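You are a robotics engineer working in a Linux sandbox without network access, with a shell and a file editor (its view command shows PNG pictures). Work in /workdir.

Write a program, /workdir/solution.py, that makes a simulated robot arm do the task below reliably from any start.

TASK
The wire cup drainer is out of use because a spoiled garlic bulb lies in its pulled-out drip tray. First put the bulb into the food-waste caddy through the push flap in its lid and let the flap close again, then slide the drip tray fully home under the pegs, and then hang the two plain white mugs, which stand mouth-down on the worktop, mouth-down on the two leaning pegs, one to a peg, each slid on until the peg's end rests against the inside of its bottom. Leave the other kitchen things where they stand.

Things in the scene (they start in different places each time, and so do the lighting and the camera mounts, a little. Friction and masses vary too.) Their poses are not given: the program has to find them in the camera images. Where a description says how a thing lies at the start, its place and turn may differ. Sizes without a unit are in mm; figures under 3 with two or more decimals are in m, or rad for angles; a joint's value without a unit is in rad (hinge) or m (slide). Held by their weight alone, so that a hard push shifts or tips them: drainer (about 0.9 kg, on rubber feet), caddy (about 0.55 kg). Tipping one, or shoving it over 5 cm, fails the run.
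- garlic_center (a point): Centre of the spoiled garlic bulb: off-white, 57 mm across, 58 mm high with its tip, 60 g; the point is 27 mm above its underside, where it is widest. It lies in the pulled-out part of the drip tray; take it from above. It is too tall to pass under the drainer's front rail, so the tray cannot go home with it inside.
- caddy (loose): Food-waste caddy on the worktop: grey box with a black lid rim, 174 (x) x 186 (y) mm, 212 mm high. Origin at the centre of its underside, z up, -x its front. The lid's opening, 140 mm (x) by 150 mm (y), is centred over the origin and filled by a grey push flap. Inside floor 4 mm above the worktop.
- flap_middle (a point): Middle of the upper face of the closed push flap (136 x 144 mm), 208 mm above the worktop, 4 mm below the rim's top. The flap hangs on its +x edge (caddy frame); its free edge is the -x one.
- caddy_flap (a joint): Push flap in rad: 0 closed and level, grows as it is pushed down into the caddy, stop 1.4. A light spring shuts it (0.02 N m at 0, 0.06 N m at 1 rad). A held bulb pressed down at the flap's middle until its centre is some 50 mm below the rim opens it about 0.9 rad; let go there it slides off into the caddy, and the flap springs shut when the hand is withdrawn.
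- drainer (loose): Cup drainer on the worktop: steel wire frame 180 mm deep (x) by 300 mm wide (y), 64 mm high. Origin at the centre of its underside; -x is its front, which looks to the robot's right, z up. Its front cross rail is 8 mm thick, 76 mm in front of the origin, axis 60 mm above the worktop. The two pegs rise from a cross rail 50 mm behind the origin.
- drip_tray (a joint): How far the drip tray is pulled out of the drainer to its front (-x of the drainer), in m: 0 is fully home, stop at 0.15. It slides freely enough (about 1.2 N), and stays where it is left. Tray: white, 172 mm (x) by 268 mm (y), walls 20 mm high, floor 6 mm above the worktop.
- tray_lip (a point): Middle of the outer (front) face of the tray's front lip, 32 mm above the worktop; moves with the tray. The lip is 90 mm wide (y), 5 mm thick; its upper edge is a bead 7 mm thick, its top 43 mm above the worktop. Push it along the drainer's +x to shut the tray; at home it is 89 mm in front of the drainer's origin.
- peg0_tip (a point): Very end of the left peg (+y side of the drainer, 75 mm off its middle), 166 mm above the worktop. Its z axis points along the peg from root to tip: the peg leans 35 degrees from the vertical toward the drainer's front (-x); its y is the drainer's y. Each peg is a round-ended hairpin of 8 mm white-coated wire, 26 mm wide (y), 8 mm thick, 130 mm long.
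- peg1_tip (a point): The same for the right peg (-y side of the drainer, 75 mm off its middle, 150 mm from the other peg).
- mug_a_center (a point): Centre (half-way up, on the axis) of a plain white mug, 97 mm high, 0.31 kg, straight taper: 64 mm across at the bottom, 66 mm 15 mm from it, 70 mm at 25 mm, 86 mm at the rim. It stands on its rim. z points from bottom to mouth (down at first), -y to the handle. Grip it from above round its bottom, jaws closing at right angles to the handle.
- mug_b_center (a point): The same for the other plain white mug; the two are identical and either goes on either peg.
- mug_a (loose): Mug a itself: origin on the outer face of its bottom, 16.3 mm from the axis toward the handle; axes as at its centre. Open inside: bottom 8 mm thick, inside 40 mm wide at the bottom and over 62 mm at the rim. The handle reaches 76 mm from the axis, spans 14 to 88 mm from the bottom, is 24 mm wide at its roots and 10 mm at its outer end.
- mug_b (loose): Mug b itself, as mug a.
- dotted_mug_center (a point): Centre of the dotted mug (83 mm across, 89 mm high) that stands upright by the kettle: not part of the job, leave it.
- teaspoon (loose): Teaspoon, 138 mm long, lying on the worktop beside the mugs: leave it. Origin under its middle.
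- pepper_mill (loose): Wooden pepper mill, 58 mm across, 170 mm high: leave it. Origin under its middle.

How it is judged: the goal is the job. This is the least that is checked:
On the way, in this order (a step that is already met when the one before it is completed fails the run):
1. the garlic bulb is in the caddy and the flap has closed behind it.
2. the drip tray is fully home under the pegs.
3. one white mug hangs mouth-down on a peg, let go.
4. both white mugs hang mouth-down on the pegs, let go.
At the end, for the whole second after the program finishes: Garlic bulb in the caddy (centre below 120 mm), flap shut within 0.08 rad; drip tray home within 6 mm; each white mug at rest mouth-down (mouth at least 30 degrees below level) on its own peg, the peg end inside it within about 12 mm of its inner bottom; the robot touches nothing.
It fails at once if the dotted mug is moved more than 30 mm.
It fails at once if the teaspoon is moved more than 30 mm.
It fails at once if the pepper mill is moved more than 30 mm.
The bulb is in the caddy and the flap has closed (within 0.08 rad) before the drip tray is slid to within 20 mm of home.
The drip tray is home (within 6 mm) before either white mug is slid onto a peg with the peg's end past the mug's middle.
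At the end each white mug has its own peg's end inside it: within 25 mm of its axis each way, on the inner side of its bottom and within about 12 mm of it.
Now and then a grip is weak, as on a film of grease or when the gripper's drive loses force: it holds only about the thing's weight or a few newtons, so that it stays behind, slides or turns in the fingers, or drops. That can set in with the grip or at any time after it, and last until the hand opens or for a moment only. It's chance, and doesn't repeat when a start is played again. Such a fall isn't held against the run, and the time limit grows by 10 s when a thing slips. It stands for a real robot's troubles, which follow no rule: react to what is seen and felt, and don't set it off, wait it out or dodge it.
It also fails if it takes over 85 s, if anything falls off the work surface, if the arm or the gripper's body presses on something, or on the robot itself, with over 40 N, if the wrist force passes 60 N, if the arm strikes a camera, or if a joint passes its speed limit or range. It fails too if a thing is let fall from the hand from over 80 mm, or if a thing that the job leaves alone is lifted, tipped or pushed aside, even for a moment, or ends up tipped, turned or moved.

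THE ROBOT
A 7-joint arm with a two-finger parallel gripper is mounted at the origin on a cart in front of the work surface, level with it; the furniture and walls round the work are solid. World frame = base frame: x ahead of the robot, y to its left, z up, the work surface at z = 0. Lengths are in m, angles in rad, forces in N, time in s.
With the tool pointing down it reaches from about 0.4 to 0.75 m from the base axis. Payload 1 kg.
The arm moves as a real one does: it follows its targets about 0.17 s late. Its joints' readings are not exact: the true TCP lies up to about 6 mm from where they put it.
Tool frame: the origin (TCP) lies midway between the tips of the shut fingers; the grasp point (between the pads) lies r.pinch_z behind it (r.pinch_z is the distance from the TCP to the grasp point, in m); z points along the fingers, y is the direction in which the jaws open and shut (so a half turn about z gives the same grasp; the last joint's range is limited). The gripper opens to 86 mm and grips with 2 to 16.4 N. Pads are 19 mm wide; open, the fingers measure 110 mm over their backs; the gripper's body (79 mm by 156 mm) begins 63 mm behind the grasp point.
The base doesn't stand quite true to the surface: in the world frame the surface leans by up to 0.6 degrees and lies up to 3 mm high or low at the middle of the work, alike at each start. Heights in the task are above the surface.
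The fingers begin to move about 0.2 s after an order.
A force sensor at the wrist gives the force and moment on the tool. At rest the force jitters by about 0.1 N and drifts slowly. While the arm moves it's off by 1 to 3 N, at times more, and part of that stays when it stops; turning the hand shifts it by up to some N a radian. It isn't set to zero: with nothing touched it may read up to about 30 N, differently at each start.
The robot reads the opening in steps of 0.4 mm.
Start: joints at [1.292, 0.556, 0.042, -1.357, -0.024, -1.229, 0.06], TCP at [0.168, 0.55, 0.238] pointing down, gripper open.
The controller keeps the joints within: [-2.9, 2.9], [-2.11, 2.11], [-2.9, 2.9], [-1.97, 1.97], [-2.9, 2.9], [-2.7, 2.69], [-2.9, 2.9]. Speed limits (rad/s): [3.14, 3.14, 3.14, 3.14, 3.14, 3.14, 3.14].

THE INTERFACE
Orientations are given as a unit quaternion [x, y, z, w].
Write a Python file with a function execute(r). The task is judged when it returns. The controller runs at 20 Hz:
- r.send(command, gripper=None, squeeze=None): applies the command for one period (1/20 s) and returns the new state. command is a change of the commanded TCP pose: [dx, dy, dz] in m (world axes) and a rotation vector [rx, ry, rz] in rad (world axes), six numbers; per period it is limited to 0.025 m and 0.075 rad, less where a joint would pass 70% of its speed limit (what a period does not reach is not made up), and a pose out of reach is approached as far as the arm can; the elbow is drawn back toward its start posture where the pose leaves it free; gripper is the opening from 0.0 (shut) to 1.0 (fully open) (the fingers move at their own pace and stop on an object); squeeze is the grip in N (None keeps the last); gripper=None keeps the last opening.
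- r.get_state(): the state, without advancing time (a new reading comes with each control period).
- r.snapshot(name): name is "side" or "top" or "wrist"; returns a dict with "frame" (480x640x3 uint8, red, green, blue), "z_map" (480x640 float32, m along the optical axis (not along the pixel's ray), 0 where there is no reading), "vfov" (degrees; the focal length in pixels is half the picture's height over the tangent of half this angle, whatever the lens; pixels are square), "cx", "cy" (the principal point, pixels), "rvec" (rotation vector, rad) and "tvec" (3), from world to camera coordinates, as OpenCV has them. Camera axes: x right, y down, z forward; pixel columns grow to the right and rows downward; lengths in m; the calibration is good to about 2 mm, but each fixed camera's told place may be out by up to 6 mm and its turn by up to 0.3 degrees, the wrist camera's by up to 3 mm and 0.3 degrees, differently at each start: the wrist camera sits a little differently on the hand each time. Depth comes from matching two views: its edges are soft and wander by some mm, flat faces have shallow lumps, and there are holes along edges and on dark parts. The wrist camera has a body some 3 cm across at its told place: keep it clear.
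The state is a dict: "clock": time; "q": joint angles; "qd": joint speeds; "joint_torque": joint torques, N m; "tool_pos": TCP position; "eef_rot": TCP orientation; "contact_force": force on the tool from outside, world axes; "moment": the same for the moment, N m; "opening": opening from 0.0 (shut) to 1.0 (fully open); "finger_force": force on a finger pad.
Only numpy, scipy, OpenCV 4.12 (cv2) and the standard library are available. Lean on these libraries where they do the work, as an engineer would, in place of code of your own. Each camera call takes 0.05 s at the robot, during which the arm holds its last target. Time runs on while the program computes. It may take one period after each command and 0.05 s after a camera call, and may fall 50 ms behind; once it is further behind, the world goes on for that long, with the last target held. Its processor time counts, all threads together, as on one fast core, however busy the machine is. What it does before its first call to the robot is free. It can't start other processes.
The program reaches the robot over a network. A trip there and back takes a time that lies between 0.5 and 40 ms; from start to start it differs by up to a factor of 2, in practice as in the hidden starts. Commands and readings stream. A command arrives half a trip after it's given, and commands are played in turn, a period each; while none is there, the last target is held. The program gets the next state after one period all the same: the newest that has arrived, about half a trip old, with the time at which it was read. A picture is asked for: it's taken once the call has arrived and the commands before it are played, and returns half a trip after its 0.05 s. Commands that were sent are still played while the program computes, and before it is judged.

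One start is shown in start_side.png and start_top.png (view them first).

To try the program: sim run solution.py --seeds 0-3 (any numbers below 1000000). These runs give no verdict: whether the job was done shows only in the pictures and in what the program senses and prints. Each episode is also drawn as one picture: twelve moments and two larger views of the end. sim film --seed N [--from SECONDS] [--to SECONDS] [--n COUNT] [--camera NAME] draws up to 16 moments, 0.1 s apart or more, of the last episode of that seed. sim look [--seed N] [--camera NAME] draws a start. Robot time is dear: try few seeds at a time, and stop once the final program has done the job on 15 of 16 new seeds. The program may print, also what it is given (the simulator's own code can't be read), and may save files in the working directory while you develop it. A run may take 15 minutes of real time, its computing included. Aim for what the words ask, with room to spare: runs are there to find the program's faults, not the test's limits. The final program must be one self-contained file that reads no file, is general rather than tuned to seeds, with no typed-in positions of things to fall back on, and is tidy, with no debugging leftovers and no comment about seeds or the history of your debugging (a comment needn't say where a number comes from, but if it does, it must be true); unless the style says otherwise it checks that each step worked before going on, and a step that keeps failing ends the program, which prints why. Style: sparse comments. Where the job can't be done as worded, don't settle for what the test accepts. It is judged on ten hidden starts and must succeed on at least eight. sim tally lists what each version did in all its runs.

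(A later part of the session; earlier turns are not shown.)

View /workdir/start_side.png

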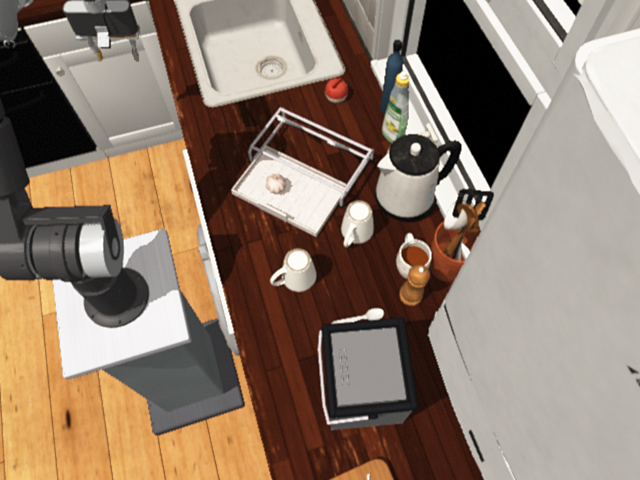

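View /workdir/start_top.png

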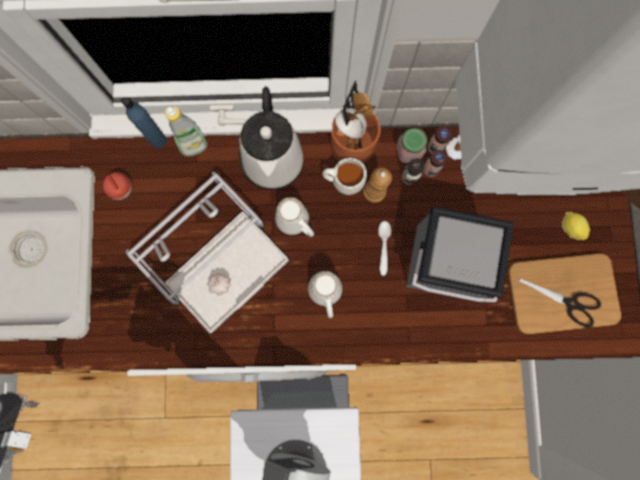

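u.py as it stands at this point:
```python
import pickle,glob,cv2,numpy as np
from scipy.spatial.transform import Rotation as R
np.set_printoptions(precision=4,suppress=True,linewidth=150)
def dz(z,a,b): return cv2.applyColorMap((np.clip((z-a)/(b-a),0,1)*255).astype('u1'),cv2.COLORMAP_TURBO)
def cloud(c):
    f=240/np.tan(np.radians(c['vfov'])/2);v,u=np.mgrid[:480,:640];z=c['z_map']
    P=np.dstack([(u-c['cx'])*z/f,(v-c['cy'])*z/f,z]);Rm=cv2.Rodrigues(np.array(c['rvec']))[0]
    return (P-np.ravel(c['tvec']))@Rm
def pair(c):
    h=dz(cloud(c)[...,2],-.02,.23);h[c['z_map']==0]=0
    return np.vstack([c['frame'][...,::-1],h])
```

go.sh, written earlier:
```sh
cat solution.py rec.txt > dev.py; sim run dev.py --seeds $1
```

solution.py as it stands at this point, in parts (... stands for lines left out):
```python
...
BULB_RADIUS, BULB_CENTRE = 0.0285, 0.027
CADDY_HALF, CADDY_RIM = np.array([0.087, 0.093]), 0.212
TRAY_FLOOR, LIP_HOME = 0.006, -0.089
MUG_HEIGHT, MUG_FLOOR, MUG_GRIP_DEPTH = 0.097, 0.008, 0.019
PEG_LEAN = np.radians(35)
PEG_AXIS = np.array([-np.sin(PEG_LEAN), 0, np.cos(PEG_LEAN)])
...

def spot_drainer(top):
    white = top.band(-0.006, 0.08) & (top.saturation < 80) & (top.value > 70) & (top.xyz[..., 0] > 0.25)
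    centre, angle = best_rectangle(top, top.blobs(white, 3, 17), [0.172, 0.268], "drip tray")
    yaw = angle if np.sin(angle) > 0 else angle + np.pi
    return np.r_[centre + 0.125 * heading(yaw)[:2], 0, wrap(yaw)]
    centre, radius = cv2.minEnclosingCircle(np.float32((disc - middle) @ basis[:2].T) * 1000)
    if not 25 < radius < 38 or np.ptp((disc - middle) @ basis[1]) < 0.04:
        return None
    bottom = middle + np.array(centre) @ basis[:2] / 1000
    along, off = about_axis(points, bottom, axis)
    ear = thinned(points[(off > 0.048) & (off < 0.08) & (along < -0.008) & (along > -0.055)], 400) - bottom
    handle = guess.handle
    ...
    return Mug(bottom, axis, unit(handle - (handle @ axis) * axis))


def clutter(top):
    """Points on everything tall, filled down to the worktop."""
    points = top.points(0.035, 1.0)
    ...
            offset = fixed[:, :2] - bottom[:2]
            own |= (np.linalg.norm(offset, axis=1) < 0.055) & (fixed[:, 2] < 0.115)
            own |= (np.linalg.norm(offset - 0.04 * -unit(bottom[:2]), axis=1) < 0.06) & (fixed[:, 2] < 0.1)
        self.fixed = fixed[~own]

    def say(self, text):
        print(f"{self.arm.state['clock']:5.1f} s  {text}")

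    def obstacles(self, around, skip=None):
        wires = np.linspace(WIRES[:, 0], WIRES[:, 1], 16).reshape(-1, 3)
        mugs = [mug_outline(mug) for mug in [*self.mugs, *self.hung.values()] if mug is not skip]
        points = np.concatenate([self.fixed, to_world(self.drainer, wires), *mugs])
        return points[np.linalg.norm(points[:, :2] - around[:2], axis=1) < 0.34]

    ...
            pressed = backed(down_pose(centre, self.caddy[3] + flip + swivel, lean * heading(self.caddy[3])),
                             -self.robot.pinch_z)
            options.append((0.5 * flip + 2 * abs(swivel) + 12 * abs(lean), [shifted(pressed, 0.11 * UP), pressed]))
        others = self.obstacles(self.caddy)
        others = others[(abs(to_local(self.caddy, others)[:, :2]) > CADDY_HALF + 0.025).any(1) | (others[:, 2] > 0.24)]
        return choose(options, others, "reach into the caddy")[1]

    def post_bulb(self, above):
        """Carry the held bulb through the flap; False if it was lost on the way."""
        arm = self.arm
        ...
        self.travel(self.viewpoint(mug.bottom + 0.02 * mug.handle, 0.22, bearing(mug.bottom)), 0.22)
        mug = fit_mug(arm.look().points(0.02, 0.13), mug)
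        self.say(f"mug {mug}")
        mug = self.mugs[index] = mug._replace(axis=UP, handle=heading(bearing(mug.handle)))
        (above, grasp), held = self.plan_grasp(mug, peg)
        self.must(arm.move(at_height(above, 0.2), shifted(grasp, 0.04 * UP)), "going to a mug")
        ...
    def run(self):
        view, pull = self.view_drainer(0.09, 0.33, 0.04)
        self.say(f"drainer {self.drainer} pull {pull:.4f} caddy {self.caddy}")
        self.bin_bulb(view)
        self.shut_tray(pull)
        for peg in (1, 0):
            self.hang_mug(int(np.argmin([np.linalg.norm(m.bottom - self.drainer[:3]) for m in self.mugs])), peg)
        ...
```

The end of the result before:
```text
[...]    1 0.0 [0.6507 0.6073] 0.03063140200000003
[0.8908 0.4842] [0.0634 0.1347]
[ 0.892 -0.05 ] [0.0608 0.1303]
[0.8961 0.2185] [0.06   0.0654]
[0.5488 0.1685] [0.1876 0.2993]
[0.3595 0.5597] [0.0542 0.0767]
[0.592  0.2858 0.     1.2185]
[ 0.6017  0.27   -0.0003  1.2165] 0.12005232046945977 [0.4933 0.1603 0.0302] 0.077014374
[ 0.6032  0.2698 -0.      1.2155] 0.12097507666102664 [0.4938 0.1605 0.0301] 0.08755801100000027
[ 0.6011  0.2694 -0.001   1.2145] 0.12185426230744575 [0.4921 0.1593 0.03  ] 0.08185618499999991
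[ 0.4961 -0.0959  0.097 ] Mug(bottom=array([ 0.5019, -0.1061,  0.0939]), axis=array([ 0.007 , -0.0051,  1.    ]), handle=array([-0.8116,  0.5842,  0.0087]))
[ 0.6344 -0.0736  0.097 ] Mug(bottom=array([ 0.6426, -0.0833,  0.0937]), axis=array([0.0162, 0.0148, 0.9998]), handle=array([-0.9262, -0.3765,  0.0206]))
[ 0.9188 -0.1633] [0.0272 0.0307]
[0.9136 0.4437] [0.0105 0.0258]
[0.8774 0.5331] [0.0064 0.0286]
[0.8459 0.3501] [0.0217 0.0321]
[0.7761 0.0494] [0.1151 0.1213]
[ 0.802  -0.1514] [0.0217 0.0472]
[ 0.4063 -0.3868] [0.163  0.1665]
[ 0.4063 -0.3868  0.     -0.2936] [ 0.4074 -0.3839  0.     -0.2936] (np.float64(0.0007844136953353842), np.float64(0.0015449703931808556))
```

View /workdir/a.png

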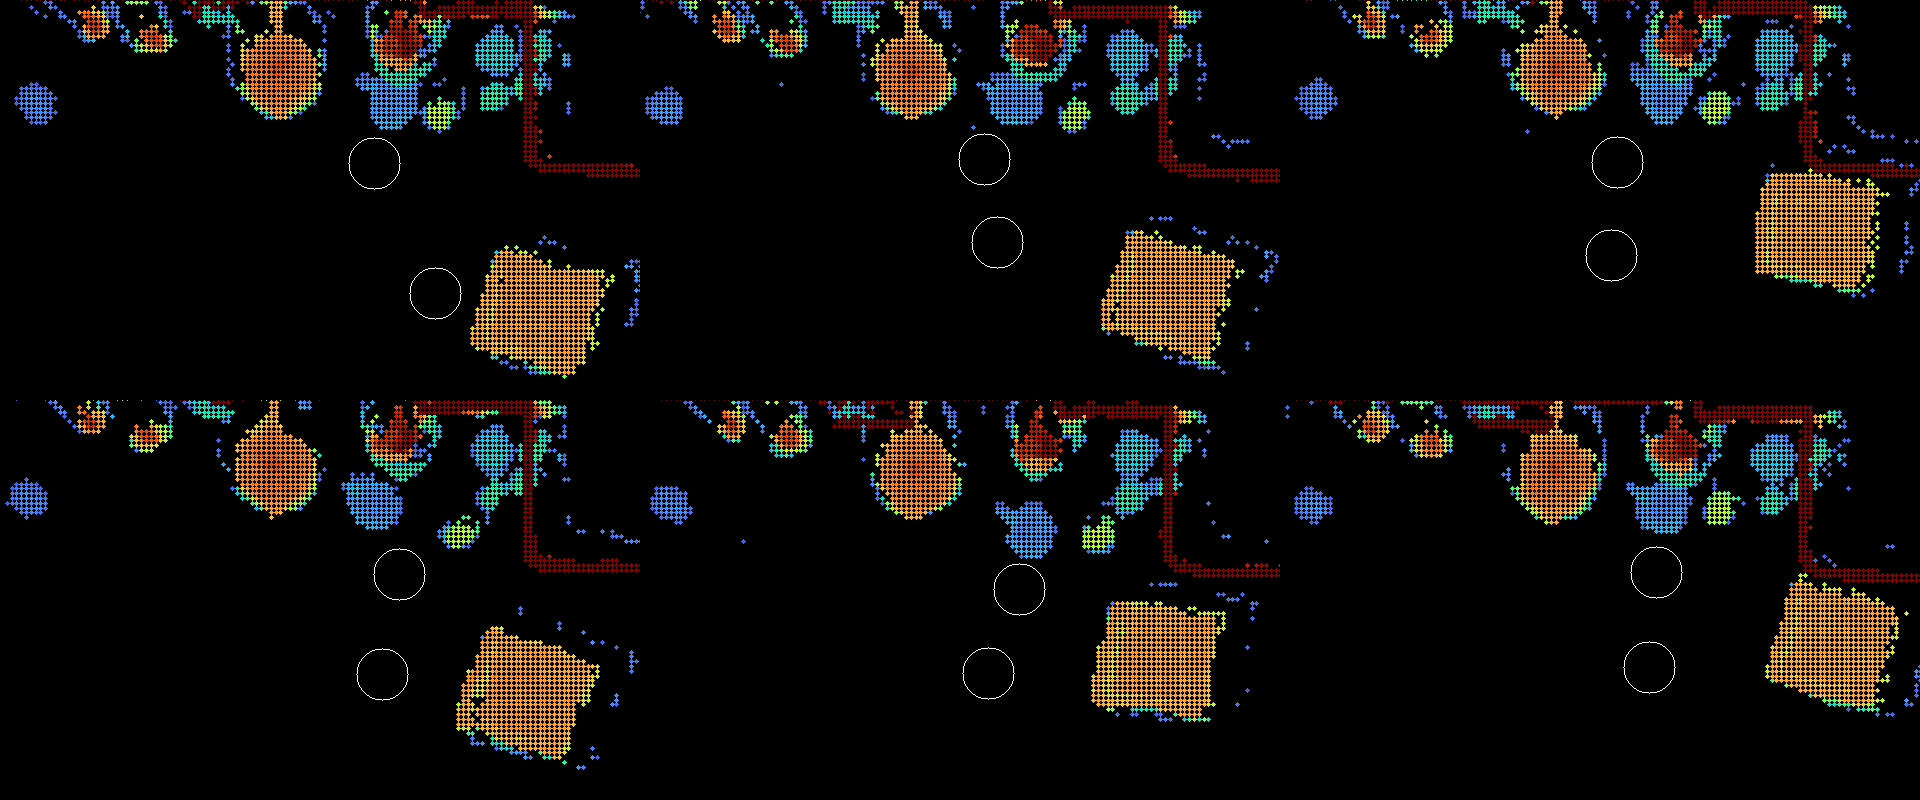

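```bash
cd /workdir; python3 - <<'E'
s=open('solution.py').read()
s=s.replace("[0.172, 0.268], \"drip tray\")","[0.18, 0.29], \"drip tray\")")
s=s.replace("MUG_HEIGHT, MUG_FLOOR, MUG_GRIP_DEPTH = 0.097, 0.008, 0.019","MUG_HEIGHT, MUG_FLOOR, MUG_RECESS, MUG_GRIP_DEPTH = 0.097, 0.008, 0.003, 0.019")
s=s.replace("basis[:2] / 1000\n","basis[:2] / 1000 + MUG_RECESS * axis\n")
s=s.replace("""        self.fixed = fixed[~own]
""","""        own |= (abs(to_local(self.caddy, fixed)[:, :2]) < CADDY_HALF + 0.025).all(1) & \\
            (cKDTree(fixed[fixed[:, 2] > 0.25, :2]).query(fixed[:, :2])[0] > 0.002)
        self.fixed = fixed[~own]

    def register(self, view):
        \"\"\"Shift what the top camera saw onto the wrist camera's sight of the mugs.\"\"\"
        points = view.points(0.02, 0.13)
        seen = [fit_mug(points, mug) for mug in self.mugs]
        shifts = [(new.bottom - old.bottom) * [1, 1, 0] for new, old in zip(seen, self.mugs) if new]
        if shifts:
            shift = np.mean(shifts, axis=0)
            self.say(f"shift {shift}")
            self.fixed += shift
            self.mugs = [upright(new) if new else old._replace(bottom=old.bottom + shift)
                         for new, old in zip(seen, self.mugs)]
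""")
s=s.replace("""def clutter(top):""","""def upright(mug):
    return Mug(mug.bottom, UP, heading(bearing(mug.handle)))


def caddy_outline(caddy):
    side = np.linspace(-1, 1, 15)
    ring = np.array([(a, b) for a in side for b in side if max(abs(a), abs(b)) == 1]) * CADDY_HALF
    return to_world(caddy, [(x, y, z) for x, y in ring for z in np.arange(CADDY_RIM, 0.03, -0.02)])


def clutter(top):""")
s=s.replace("def obstacles(self, around, skip=None):","def obstacles(self, around, skip=None, caddy=True):")
s=s.replace("to_world(self.drainer, wires), *mugs])","to_world(self.drainer, wires), *mugs,\n                                 *[caddy_outline(self.caddy)] * caddy])")
a=s.index("        others = self.obstacles(self.caddy)");b=s.index("    def post_bulb")
s=s[:a]+"""        return choose(options, self.obstacles(self.caddy, caddy=False), "reach into the caddy")[1]\n\n"""+s[b:]
s=s.replace("""mug._replace(axis=UP, handle=heading(bearing(mug.handle)))""","upright(mug)")
s=s.replace("        self.bin_bulb(view)\n","        self.register(view)\n        self.bin_bulb(view)\n")
open('solution.py','w').write(s)
E
sh go.sh 1
```

```text
seed 1: ran (53.63 s, 0.42 s of it while the program computed)
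  peaks (forces smoothed over 0.04 s; joint_speed as a share of its limit): {'wrist_N': 6.66, 'joint_speed': 0.46}
  printed:
      2.6 s  drainer [ 0.6018  0.2717 -0.0008  1.2141] pull 0.1203 caddy [ 0.4063 -0.3868  0.     -0.2936]
      2.6 s  bulb [0.4941 0.1625 0.0293]
      9.4 s  caddy moved by [0.0002 0.0015 0.     0.    ]
     13.1 s  flap sag -0.0004 load 0.0027
     19.9 s  pushed to 0.0050
     23.1 s  tray is out by 0.6 mm
     24.7 s  mug Mug(bottom=array([ 0.6446, -0.083 ,  0.0972]), axis=array([-0.0191,  0.0062,  0.9998]), handle=array([ 0.8435, -0.5367,  0.0195]))
     24.7 s  grasp dislike 0.00 [ 0.6446 -0.083   0.0782  2.5749  0.     -0.    ] gap 0.033
     28.3 s  closer [-0.0002 -0.0028 -0.0009]
     30.3 s  width 0.0664
     31.1 s  held Mug(bottom=array([ 0.0013, -0.0001, -0.0189]), axis=array([-0.0011,  0.0209, -0.9998]), handle=array([-1.    , -0.    ,  0.0011]))
     31.1 s  hang dislike 0.00 [ 0.668   0.2355  0.1561  1.2077  0.3999 -0.1729] [0.7121 0.6632]
     34.2 s  held Mug(bottom=array([ 0.0027, -0.0002, -0.0186]), axis=array([ 0.0865,  0.0325, -0.9957]), handle=array([-0.9963,  0.0028, -0.0864])) width 0.0664 drainer [ 0.0009 -0.0046 -0.0015 -0.0023]
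     36.6 s  seated at -0.0010
     38.2 s  hung Mug(bottom=array([0.6656, 0.2301, 0.1732]), axis=array([-0.1506, -0.1655,  0.9746]), handle=array([-0.7287,  0.6849,  0.0037])) (np.float64(-0.006842934017740367), np.float64(0.0006956545120214887))
     40.5 s  mug Mug(bottom=array([ 0.5017, -0.1057,  0.0979]), axis=array([0.0102, 0.009 , 0.9999]), handle=array([-0.8284,  0.5601,  0.0034]))
     40.5 s  grasp dislike 0.00 [ 0.5017 -0.1057  0.0789 -0.5945  0.     -0.    ] gap 0.040
     42.2 s  closer [ 0.0011 -0.0005 -0.0007]
     43.8 s  width 0.0668
     44.5 s  held Mug(bottom=array([ 0.0023, -0.0005, -0.0197]), axis=array([-0.0457, -0.0065, -0.9989]), handle=array([-0.999 ,  0.0003,  0.0457]))
     44.5 s  hang dislike 0.00 [ 0.5269  0.2869  0.1546  1.2136  0.3681 -0.1308] [0.3452 0.2991]
     47.9 s  held Mug(bottom=array([ 0.0007, -0.0006, -0.0196]), axis=array([-0.0073, -0.0015, -1.    ]), handle=array([-1.    ,  0.0002,  0.0073])) width 0.0668 drainer [-0.0011 -0.0041 -0.0008  0.0018]
     50.2 s  seated at 0.0005
     51.7 s  hung Mug(bottom=array([0.5264, 0.2616, 0.1617]), axis=array([ 0.0245, -0.5902,  0.8069]), handle=array([ 0.1426, -0.7968, -0.5872])) (np.float64(-0.009364101273407395), np.float64(0.02087239591540243))
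     52.3 s  done
    data/r_9790024985.pkl
seed 1 drawn, picture: /workdir/pics/film_9_1.png
1 run
```

View /workdir/pics/film_9_1.png

```bash
cd /workdir; cat > sh.py <<'E'
from u import *
import sys
d=pickle.load(open(sys.argv[1],'rb'));S=[s for s in d['shots'] if s['name']=='wrist' or len(sys.argv)>2]
if len(sys.argv)>2: S=[s for s in S if float(sys.argv[2])<s['state']['clock']<float(sys.argv[3])]
ims=[]
for s in S[:20]:
    im=cv2.resize(s['frame'][...,::-1],(480,360));cv2.putText(im,'%.1f'%s['state']['clock'],(5,25),0,.8,(0,255,0),2);ims.append(im)
while len(ims)%4: ims.append(ims[0]*0)
cv2.imwrite('a.png',np.vstack([np.hstack(ims[i:i+4]) for i in range(0,len(ims),4)]))
E
cat > lg.py <<'E'
from u import *
import sys
d=pickle.load(open(sys.argv[1],'rb'));f0=None
for l in d['log']:
    if float(sys.argv[2])<l['clock']<float(sys.argv[3]):
        if f0 is None:f0=l['contact_force']
        print('%.2f'%l['clock'],l['tool_pos'],(l['contact_force']-f0).round(1),l['g'],'%.1f'%(l['opening']*86),'%.1f'%l['finger_force'],'%.2f'%abs(l['qd']).max())
E
python3 sh.py data/r_9790024985.pkl; python3 lg.py data/r_9790024985.pkl 18.6 20.3;echo; python3 lg.py data/r_9790024985.pkl 42.8 44.6;echo;python3 lg.py data/r_9790024985.pkl 47.9 51.8
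```

View /workdir/a.png

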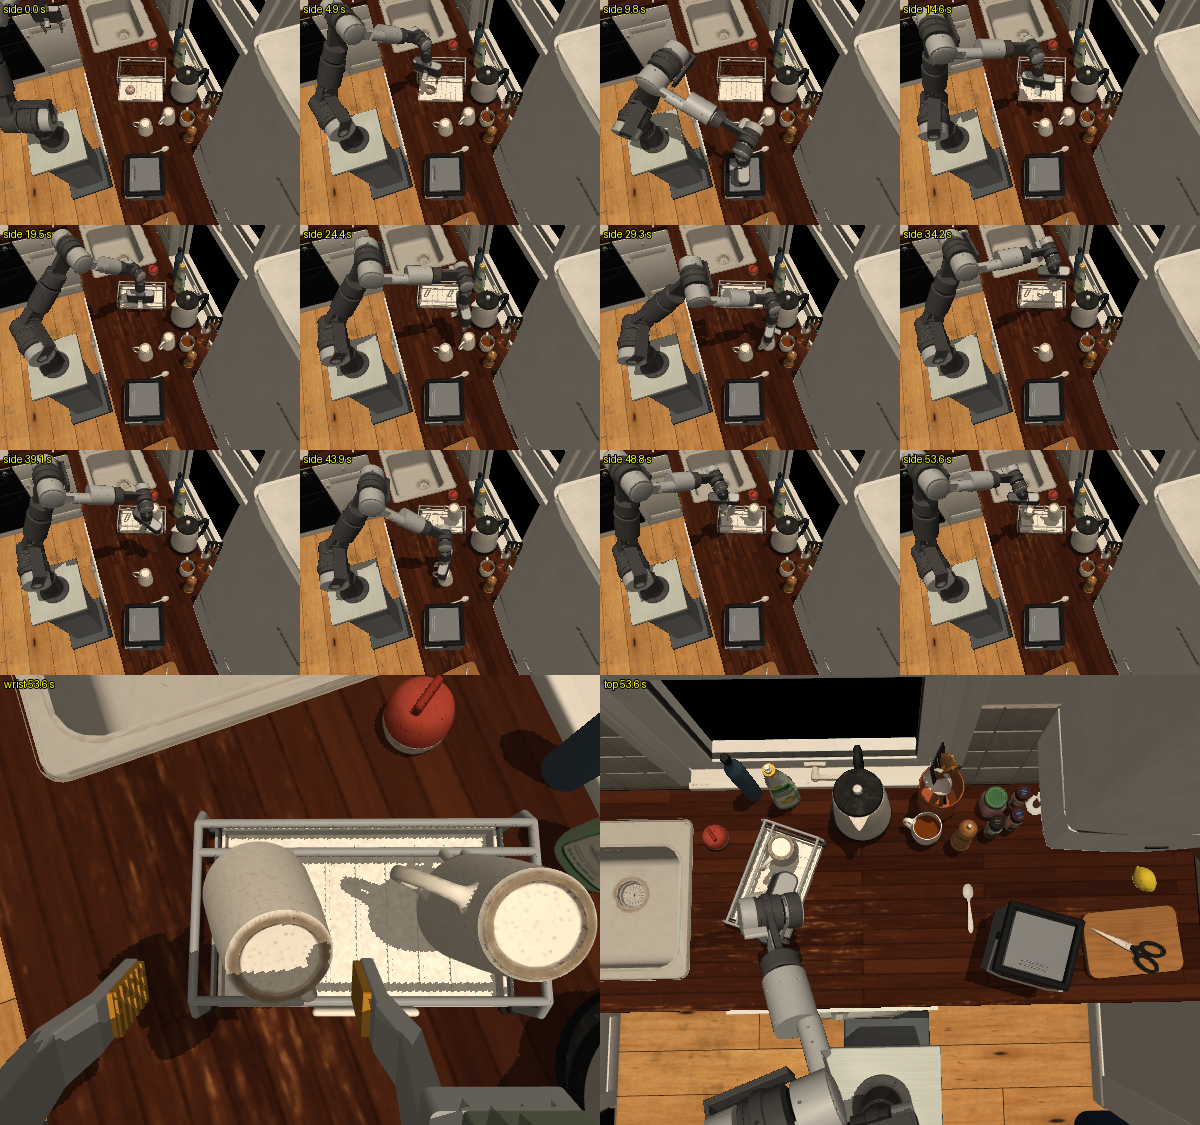

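```text
18.64 [0.5631 0.1676 0.0278] [0. 0. 0.] 0.0 0.4 0.6 0.09
18.69 [0.5636 0.1689 0.0278] [ 0.1 -0.1 -0.3] 0.0 0.4 0.6 0.05
18.74 [0.5639 0.1696 0.0278] [-0.4 -0.2 -0.5] 0.0 0.4 0.6 0.03
18.79 [0.564  0.1701 0.0278] [-0.4 -0.1 -0.7] 0.0 0.4 0.6 0.02
18.84 [0.5642 0.1704 0.0279] [-0.4 -0.  -0.7] 0.0 0.4 0.6 0.02
18.89 [0.5643 0.1708 0.0279] [-0.5 -0.3 -0.5] 0.0 0.4 0.6 0.01
18.94 [0.5645 0.1712 0.028 ] [-0.4 -0.5 -0.7] 0.0 0.4 0.6 0.01
18.99 [0.5646 0.1716 0.028 ] [-0.4 -0.3 -0.8] 0.0 0.4 0.6 0.02
19.04 [0.5649 0.1723 0.0281] [-0.5 -0.8 -0.9] 0.0 0.4 0.7 0.03
19.09 [0.5652 0.1733 0.0281] [-0.2 -0.6 -0.8] 0.0 0.4 0.6 0.04
19.14 [0.5655 0.1744 0.0281] [-0.1 -0.8 -0.7] 0.0 0.4 0.6 0.04
19.19 [0.5657 0.1749 0.0281] [-0.1 -1.6 -0.4] 0.0 0.4 1.2 0.04
19.24 [0.5657 0.175  0.0281] [-0.2 -2.   0.1] 0.0 0.4 1.5 0.04
19.29 [0.5657 0.175  0.028 ] [-0.5 -2.6  0.3] 0.0 0.4 1.8 0.03
19.34 [0.5657 0.1752 0.028 ] [-1.1 -2.9  0.5] 0.0 0.4 1.9 0.03
19.39 [0.566  0.1761 0.028 ] [-0.9 -3.2  0.5] 0.0 0.4 1.9 0.04
19.44 [0.5663 0.1773 0.028 ] [-1.1 -2.8  0.7] 0.0 0.4 1.9 0.04
19.49 [0.5666 0.1786 0.028 ] [-1.3 -2.5  0.7] 0.0 0.4 1.8 0.04
19.54 [0.567  0.1798 0.028 ] [-1.4 -2.8  0.4] 0.0 0.4 1.8 0.04
19.59 [0.5673 0.1806 0.028 ] [-1.5 -2.5  0.5] 0.0 0.4 1.8 0.04
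19.64 [0.5675 0.1813 0.028 ] [-1.9 -2.6  0.9] 0.0 0.4 1.8 0.04
19.69 [0.5677 0.1818 0.028 ] [-2.1 -2.6  1. ] 0.0 0.4 1.9 0.04
19.74 [0.568  0.1825 0.028 ] [-2.1 -2.7  0.8] 0.0 0.4 1.9 0.03
19.79 [0.5683 0.1831 0.028 ] [-1.5 -2.6  0.5] 0.0 0.4 1.8 0.03
19.84 [0.5686 0.1838 0.028 ] [-1.6 -2.4  0.4] 0.0 0.4 1.8 0.02
19.89 [0.5688 0.1842 0.028 ] [-1.6 -2.   0.2] 0.0 0.4 1.7 0.01
19.94 [0.5688 0.1842 0.028 ] [-1.7 -2.1  0.2] 0.0 0.4 1.7 0.01
19.99 [0.5688 0.1843 0.028 ] [-1.8 -2.1  0.3] 0.0 0.4 1.7 0.01
20.04 [0.5688 0.1842 0.028 ] [-2.  -2.1  0.4] 0.0 0.4 1.7 0.01
20.09 [0.5688 0.1842 0.028 ] [-1.8 -1.7 -0.1] 0.0 0.4 1.6 0.02
20.14 [0.5688 0.1842 0.028 ] [-1.9 -1.3  0.1] 0.0 0.4 1.4 0.09
20.19 [0.5688 0.1842 0.028 ] [-0.8 -0.5  0.1] 0.0 0.4 1.0 0.11
20.24 [0.5673 0.1837 0.0292] [ 0.   2.9 -0.8] 0.0 0.4 0.0 0.18
20.29 [0.564  0.18   0.0344] [-0.5  2.7 -1.6] 0.0 0.4 0.0 0.34

42.85 [ 0.5033 -0.1062  0.1023] [0. 0. 0.] 1.0 85.9 0.0 0.21
42.90 [ 0.5032 -0.1062  0.0971] [ 0.6  0.8 -0.2] 1.0 85.9 0.0 0.20
42.95 [ 0.5029 -0.1063  0.0924] [ 0.5  0.4 -0.1] 1.0 85.9 0.0 0.17
43.00 [ 0.5027 -0.1063  0.0886] [ 0.6 -0.4 -0.2] 1.0 85.9 0.0 0.13
43.05 [ 0.5025 -0.1063  0.0858] [ 0.4 -0.1 -0.1] 1.0 85.9 0.0 0.10
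43.10 [ 0.5026 -0.1063  0.0841] [-0.   0.5 -0.2] 1.0 85.9 0.0 0.07
43.15 [ 0.5027 -0.1064  0.0831] [-0.1  0.5  0.2] 1.0 85.9 0.0 0.05
43.20 [ 0.5029 -0.1064  0.0827] [0.4 0.7 0.1] 1.0 85.9 0.0 0.03
43.25 [ 0.503  -0.1065  0.0824] [0.3 0.7 0.1] 1.0 85.9 0.0 0.03
43.30 [ 0.5031 -0.1064  0.0822] [0.4 0.8 0.3] 0.0 85.9 0.0 0.03
43.35 [ 0.503  -0.1064  0.0819] [0.2 0.4 0.3] 0.0 85.9 0.0 0.03
43.40 [ 0.5028 -0.1064  0.0817] [0.1 0.3 0.1] 0.0 85.9 0.0 0.03
43.45 [ 0.5028 -0.1064  0.0815] [ 0.3  0.6 -0.1] 0.0 85.9 0.0 0.03
43.50 [ 0.5027 -0.1064  0.0813] [0.6 0.4 0.3] 0.0 84.8 0.0 0.03
43.55 [ 0.5026 -0.1064  0.0811] [0.3 0.6 0. ] 0.0 78.7 0.0 0.03
43.60 [ 0.5025 -0.1063  0.0808] [0.6 0.4 0. ] 0.0 70.4 0.2 0.04
43.65 [ 0.5022 -0.1066  0.0808] [0.3 0.3 0.8] 0.0 66.8 16.3 0.03
43.70 [ 0.5023 -0.1066  0.0808] [-0.1  0.1  2.1] 0.0 66.8 16.4 0.03
43.75 [ 0.5023 -0.1066  0.0807] [-0.2  0.1  2.9] 0.0 66.8 16.5 0.02
43.80 [ 0.5023 -0.1067  0.0807] [-0.5  0.3  4.3] 0.0 66.8 16.6 0.02
43.85 [ 0.5023 -0.1067  0.0807] [-0.3  0.5  5.4] 0.0 66.8 16.6 0.03
43.90 [ 0.5023 -0.1067  0.0807] [-0.7  0.3  6.2] 0.0 66.8 16.7 0.02
43.95 [ 0.5024 -0.1067  0.0807] [-0.5  0.3  5.1] 0.0 66.8 16.6 0.02
44.00 [ 0.5023 -0.1066  0.0808] [-0.5  0.   0.9] 0.0 66.8 16.3 0.02
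44.05 [ 0.5021 -0.1062  0.0812] [ 0.8  0.2 -3.3] 0.0 66.8 16.0 0.10
44.10 [ 0.5007 -0.1054  0.0829] [ 0.4 -0.  -3.8] 0.0 66.8 16.0 0.16
44.15 [ 0.4999 -0.1051  0.0863] [ 0.4  0.7 -3.4] 0.0 66.8 16.0 0.14
44.20 [ 0.4993 -0.1054  0.09  ] [ 0.8  0.3 -2.9] 0.0 66.8 16.0 0.15
44.25 [ 0.4987 -0.1057  0.0933] [-0.7  0.4 -3.3] 0.0 66.8 16.0 0.11
44.30 [ 0.4997 -0.106   0.0962] [ 0.   0.6 -3.1] 0.0 66.8 16.0 0.08
44.35 [ 0.501  -0.1062  0.0984] [ 0.5  0.4 -2.8] 0.0 66.8 16.0 0.05
44.40 [ 0.5017 -0.1061  0.0997] [ 0.3  0.7 -2.7] 0.0 66.8 16.0 0.04
44.45 [ 0.5018 -0.106   0.1003] [ 0.4  0.5 -2.9] 0.0 66.8 16.0 0.03
44.50 [ 0.5017 -0.106   0.1006] [ 0.3  0.6 -3.1] 0.0 66.8 16.0 0.02

47.93 [0.5102 0.2438 0.2555] [0. 0. 0.] 0.0 66.8 16.1 0.07
48.12 [0.5107 0.244  0.256 ] [-0.3  0.1 -0.1] 0.0 66.8 16.1 0.02
48.17 [0.5108 0.244  0.2561] [-0.   0.2 -0.2] 0.0 66.8 16.0 0.03
48.23 [0.5109 0.2442 0.2562] [ 0.1  0.2 -0.2] 0.0 66.8 16.1 0.05
48.27 [0.5106 0.2444 0.2562] [-0.3 -0.1  0.1] 0.0 66.8 16.1 0.10
48.33 [0.5109 0.245  0.2563] [-1.1 -0.4 -0.2] 0.0 66.8 16.1 0.14
48.38 [0.5134 0.2464 0.2568] [-1.   0.1 -0.1] 0.0 66.8 16.1 0.25
48.42 [0.5159 0.2479 0.2565] [-0.   0.1  0.8] 0.0 66.8 16.1 0.24
48.48 [0.5162 0.2492 0.2537] [-0.2 -0.2  1.4] 0.0 66.8 16.1 0.22
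48.52 [0.5155 0.2506 0.2488] [-0.  -0.2  0.5] 0.0 66.8 16.1 0.22
48.58 [0.5151 0.2522 0.2434] [-0.4 -0.9 -0.1] 0.0 66.8 16.1 0.25
48.62 [0.5156 0.2541 0.2384] [-1.2 -0.3 -0.6] 0.0 66.8 16.1 0.26
48.67 [0.5166 0.2564 0.2336] [-0.3 -0.7 -1. ] 0.0 66.8 16.0 0.25
48.73 [0.5175 0.2589 0.2289] [-0.4 -0.1 -0.2] 0.0 66.8 16.1 0.23
48.77 [0.5179 0.2611 0.2238] [ 0.5  0.1 -0.5] 0.0 66.8 16.1 0.23
48.83 [0.5185 0.2632 0.2187] [-0.6  0.2 -0.3] 0.0 66.8 16.1 0.23
48.88 [0.5193 0.2653 0.2136] [-0.4 -0.3  0.1] 0.0 66.8 16.1 0.23
48.92 [0.5202 0.2675 0.2087] [-0.1  0.4 -0. ] 0.0 66.8 16.1 0.23
48.98 [0.521  0.2697 0.2038] [-0.4  0.1 -0. ] 0.0 66.8 16.1 0.22
49.02 [0.5217 0.2718 0.1988] [ 0.2 -0.5  0.1] 0.0 66.8 16.1 0.22
49.08 [0.5225 0.274  0.1938] [-0.4 -0.5  0.8] 0.0 66.8 16.1 0.22
49.12 [0.5233 0.2761 0.1889] [ 0.3 -0.7 -0. ] 0.0 66.8 16.1 0.22
49.17 [0.5241 0.2782 0.184 ] [-0.6 -0.4 -0.7] 0.0 66.8 16.1 0.21
49.23 [0.5247 0.2802 0.1794] [ 0.1  0.5 -0.9] 0.0 66.8 16.1 0.18
49.27 [0.5251 0.2819 0.1752] [-0.6  0.2 -0.4] 0.0 66.8 16.0 0.14
49.33 [0.5254 0.2833 0.1719] [-0.5 -0.1 -0.7] 0.0 66.8 16.0 0.11
49.38 [0.5257 0.2842 0.1697] [-0.4 -0.  -1.1] 0.0 66.8 16.0 0.07
49.42 [0.5261 0.2848 0.1684] [-0.1 -0.2 -0.6] 0.0 66.8 16.0 0.05
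49.48 [0.5263 0.285  0.1678] [-0.2 -0.  -0.4] 0.0 66.8 16.1 0.03
49.52 [0.5264 0.285  0.1674] [-0.3 -0.3 -0.2] 0.0 66.8 16.1 0.03
49.58 [0.5263 0.2851 0.1671] [-0.3  0.  -0.1] 0.0 66.8 16.1 0.03
49.62 [0.5262 0.2851 0.1669] [-0.6 -0.1 -0. ] 0.0 66.8 16.1 0.03
49.67 [0.5261 0.2851 0.1667] [-0.5 -0.3 -0. ] 0.0 66.8 16.1 0.03
49.73 [0.526  0.2852 0.1663] [-0.4 -0.4  0. ] 0.0 66.8 16.1 0.03
49.77 [0.526  0.2853 0.1656] [-0.1 -0.5  0.1] 0.0 66.8 16.1 0.03
49.83 [0.5259 0.2856 0.1647] [-0.2 -0.2  0.2] 0.0 66.8 16.1 0.04
49.88 [0.5258 0.286  0.1637] [-0.5 -0.3  0. ] 0.0 66.8 16.1 0.04
49.92 [0.5257 0.2863 0.1627] [-0.6 -0.   0.2] 0.0 66.8 16.1 0.04
49.98 [0.5258 0.2867 0.1617] [-0.7  0.1  0.1] 0.0 66.8 16.1 0.04
50.02 [0.5257 0.2871 0.1607] [-0.7  0.3 -0.3] 0.0 66.8 16.1 0.04
50.08 [0.5262 0.2876 0.16  ] [-0.5  0.2 -0.2] 0.0 66.8 16.1 0.04
50.12 [0.5267 0.288  0.1596] [-2.  -1.3  3.2] 0.0 66.8 16.3 0.03
50.17 [0.5274 0.288  0.1597] [-2.4 -2.2  4.8] 0.0 66.8 16.4 0.03
50.23 [0.5282 0.288  0.1596] [-2.7 -2.9  6.9] 1.0 66.8 16.6 0.03
50.27 [0.5284 0.2879 0.1597] [-2.2 -2.2  5.5] 1.0 66.8 16.5 0.03
50.33 [0.5285 0.288  0.1597] [-2.3 -2.1  5.7] 1.0 66.8 16.5 0.03
50.38 [0.5285 0.288  0.1597] [-2.  -2.   5.4] 1.0 66.8 16.5 0.02
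50.42 [0.5286 0.2881 0.1598] [-1.4 -0.9  3.6] 1.0 67.9 0.1 0.09
50.48 [0.5288 0.2891 0.1598] [0.1 0.1 3.5] 1.0 74.0 0.0 0.03
50.52 [0.5279 0.2896 0.1597] [-0.9  0.   3.3] 1.0 81.2 0.0 0.02
50.58 [0.5282 0.2897 0.1599] [-0.5  0.2  3.6] 1.0 84.5 0.0 0.02
50.62 [0.5284 0.2892 0.1598] [ 0.1 -0.   3.4] 1.0 85.5 0.0 0.03
50.67 [0.5281 0.2885 0.1597] [-0.4 -0.3  3. ] 1.0 85.9 0.0 0.03
50.73 [0.5281 0.2885 0.1597] [-0.4 -0.2  3.4] 1.0 85.9 0.0 0.02
50.77 [0.5277 0.2884 0.1597] [-0.4 -0.3  3.2] 1.0 85.9 0.0 0.02
50.83 [0.5274 0.2884 0.1596] [-0.2  0.   3.1] 1.0 85.9 0.0 0.02
50.88 [0.5272 0.2882 0.1596] [-0.1  0.2  3.2] 1.0 85.9 0.0 0.02
50.92 [0.5268 0.2879 0.1595] [0.1 0.2 3.3] 1.0 85.9 0.0 0.05
50.98 [0.526  0.2873 0.1594] [-0.2  0.5  3.2] 1.0 85.9 0.0 0.08
51.02 [0.5244 0.2861 0.1601] [-0.7  0.2  2.3] 1.0 85.9 0.0 0.16
51.08 [0.5232 0.2851 0.1635] [-0.2  0.   2.1] 1.0 85.9 0.0 0.17
51.12 [0.522  0.2842 0.1689] [-0.2  0.5  2.2] 1.0 85.9 0.0 0.25
51.17 [0.5206 0.2826 0.175 ] [-1.3  1.3  2.4] 1.0 85.9 0.0 0.26
51.23 [0.5204 0.2799 0.182 ] [-0.3  0.8  1.8] 1.0 85.9 0.0 0.27
51.27 [0.5203 0.2765 0.1893] [-0.6  1.5  2. ] 1.0 85.9 0.0 0.30
51.33 [0.52   0.2733 0.1964] [-0.6  0.6  2.9] 1.0 85.9 0.0 0.30
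51.38 [0.5193 0.2704 0.2032] [0.3 0.4 2.8] 1.0 85.9 0.0 0.28
51.42 [0.5187 0.2678 0.2093] [0.1 0.4 4.1] 1.0 85.9 0.0 0.24
51.48 [0.5183 0.2655 0.2144] [-0.3 -0.   3.7] 1.0 85.9 0.0 0.20
51.52 [0.5179 0.2637 0.2181] [ 0.  -1.2  3.5] 1.0 85.9 0.0 0.15
51.58 [0.5175 0.2625 0.2205] [-0.5 -0.3  3.6] 1.0 85.9 0.0 0.10
51.62 [0.5171 0.2617 0.2216] [-0.3 -0.   3.1] 1.0 85.9 0.0 0.07
51.67 [0.5167 0.2613 0.2221] [-0.3 -0.   3.1] 1.0 85.9 0.0 0.04
51.73 [0.5165 0.2608 0.2223] [-0.4  0.5  3. ] 1.0 85.9 0.0 0.03
```

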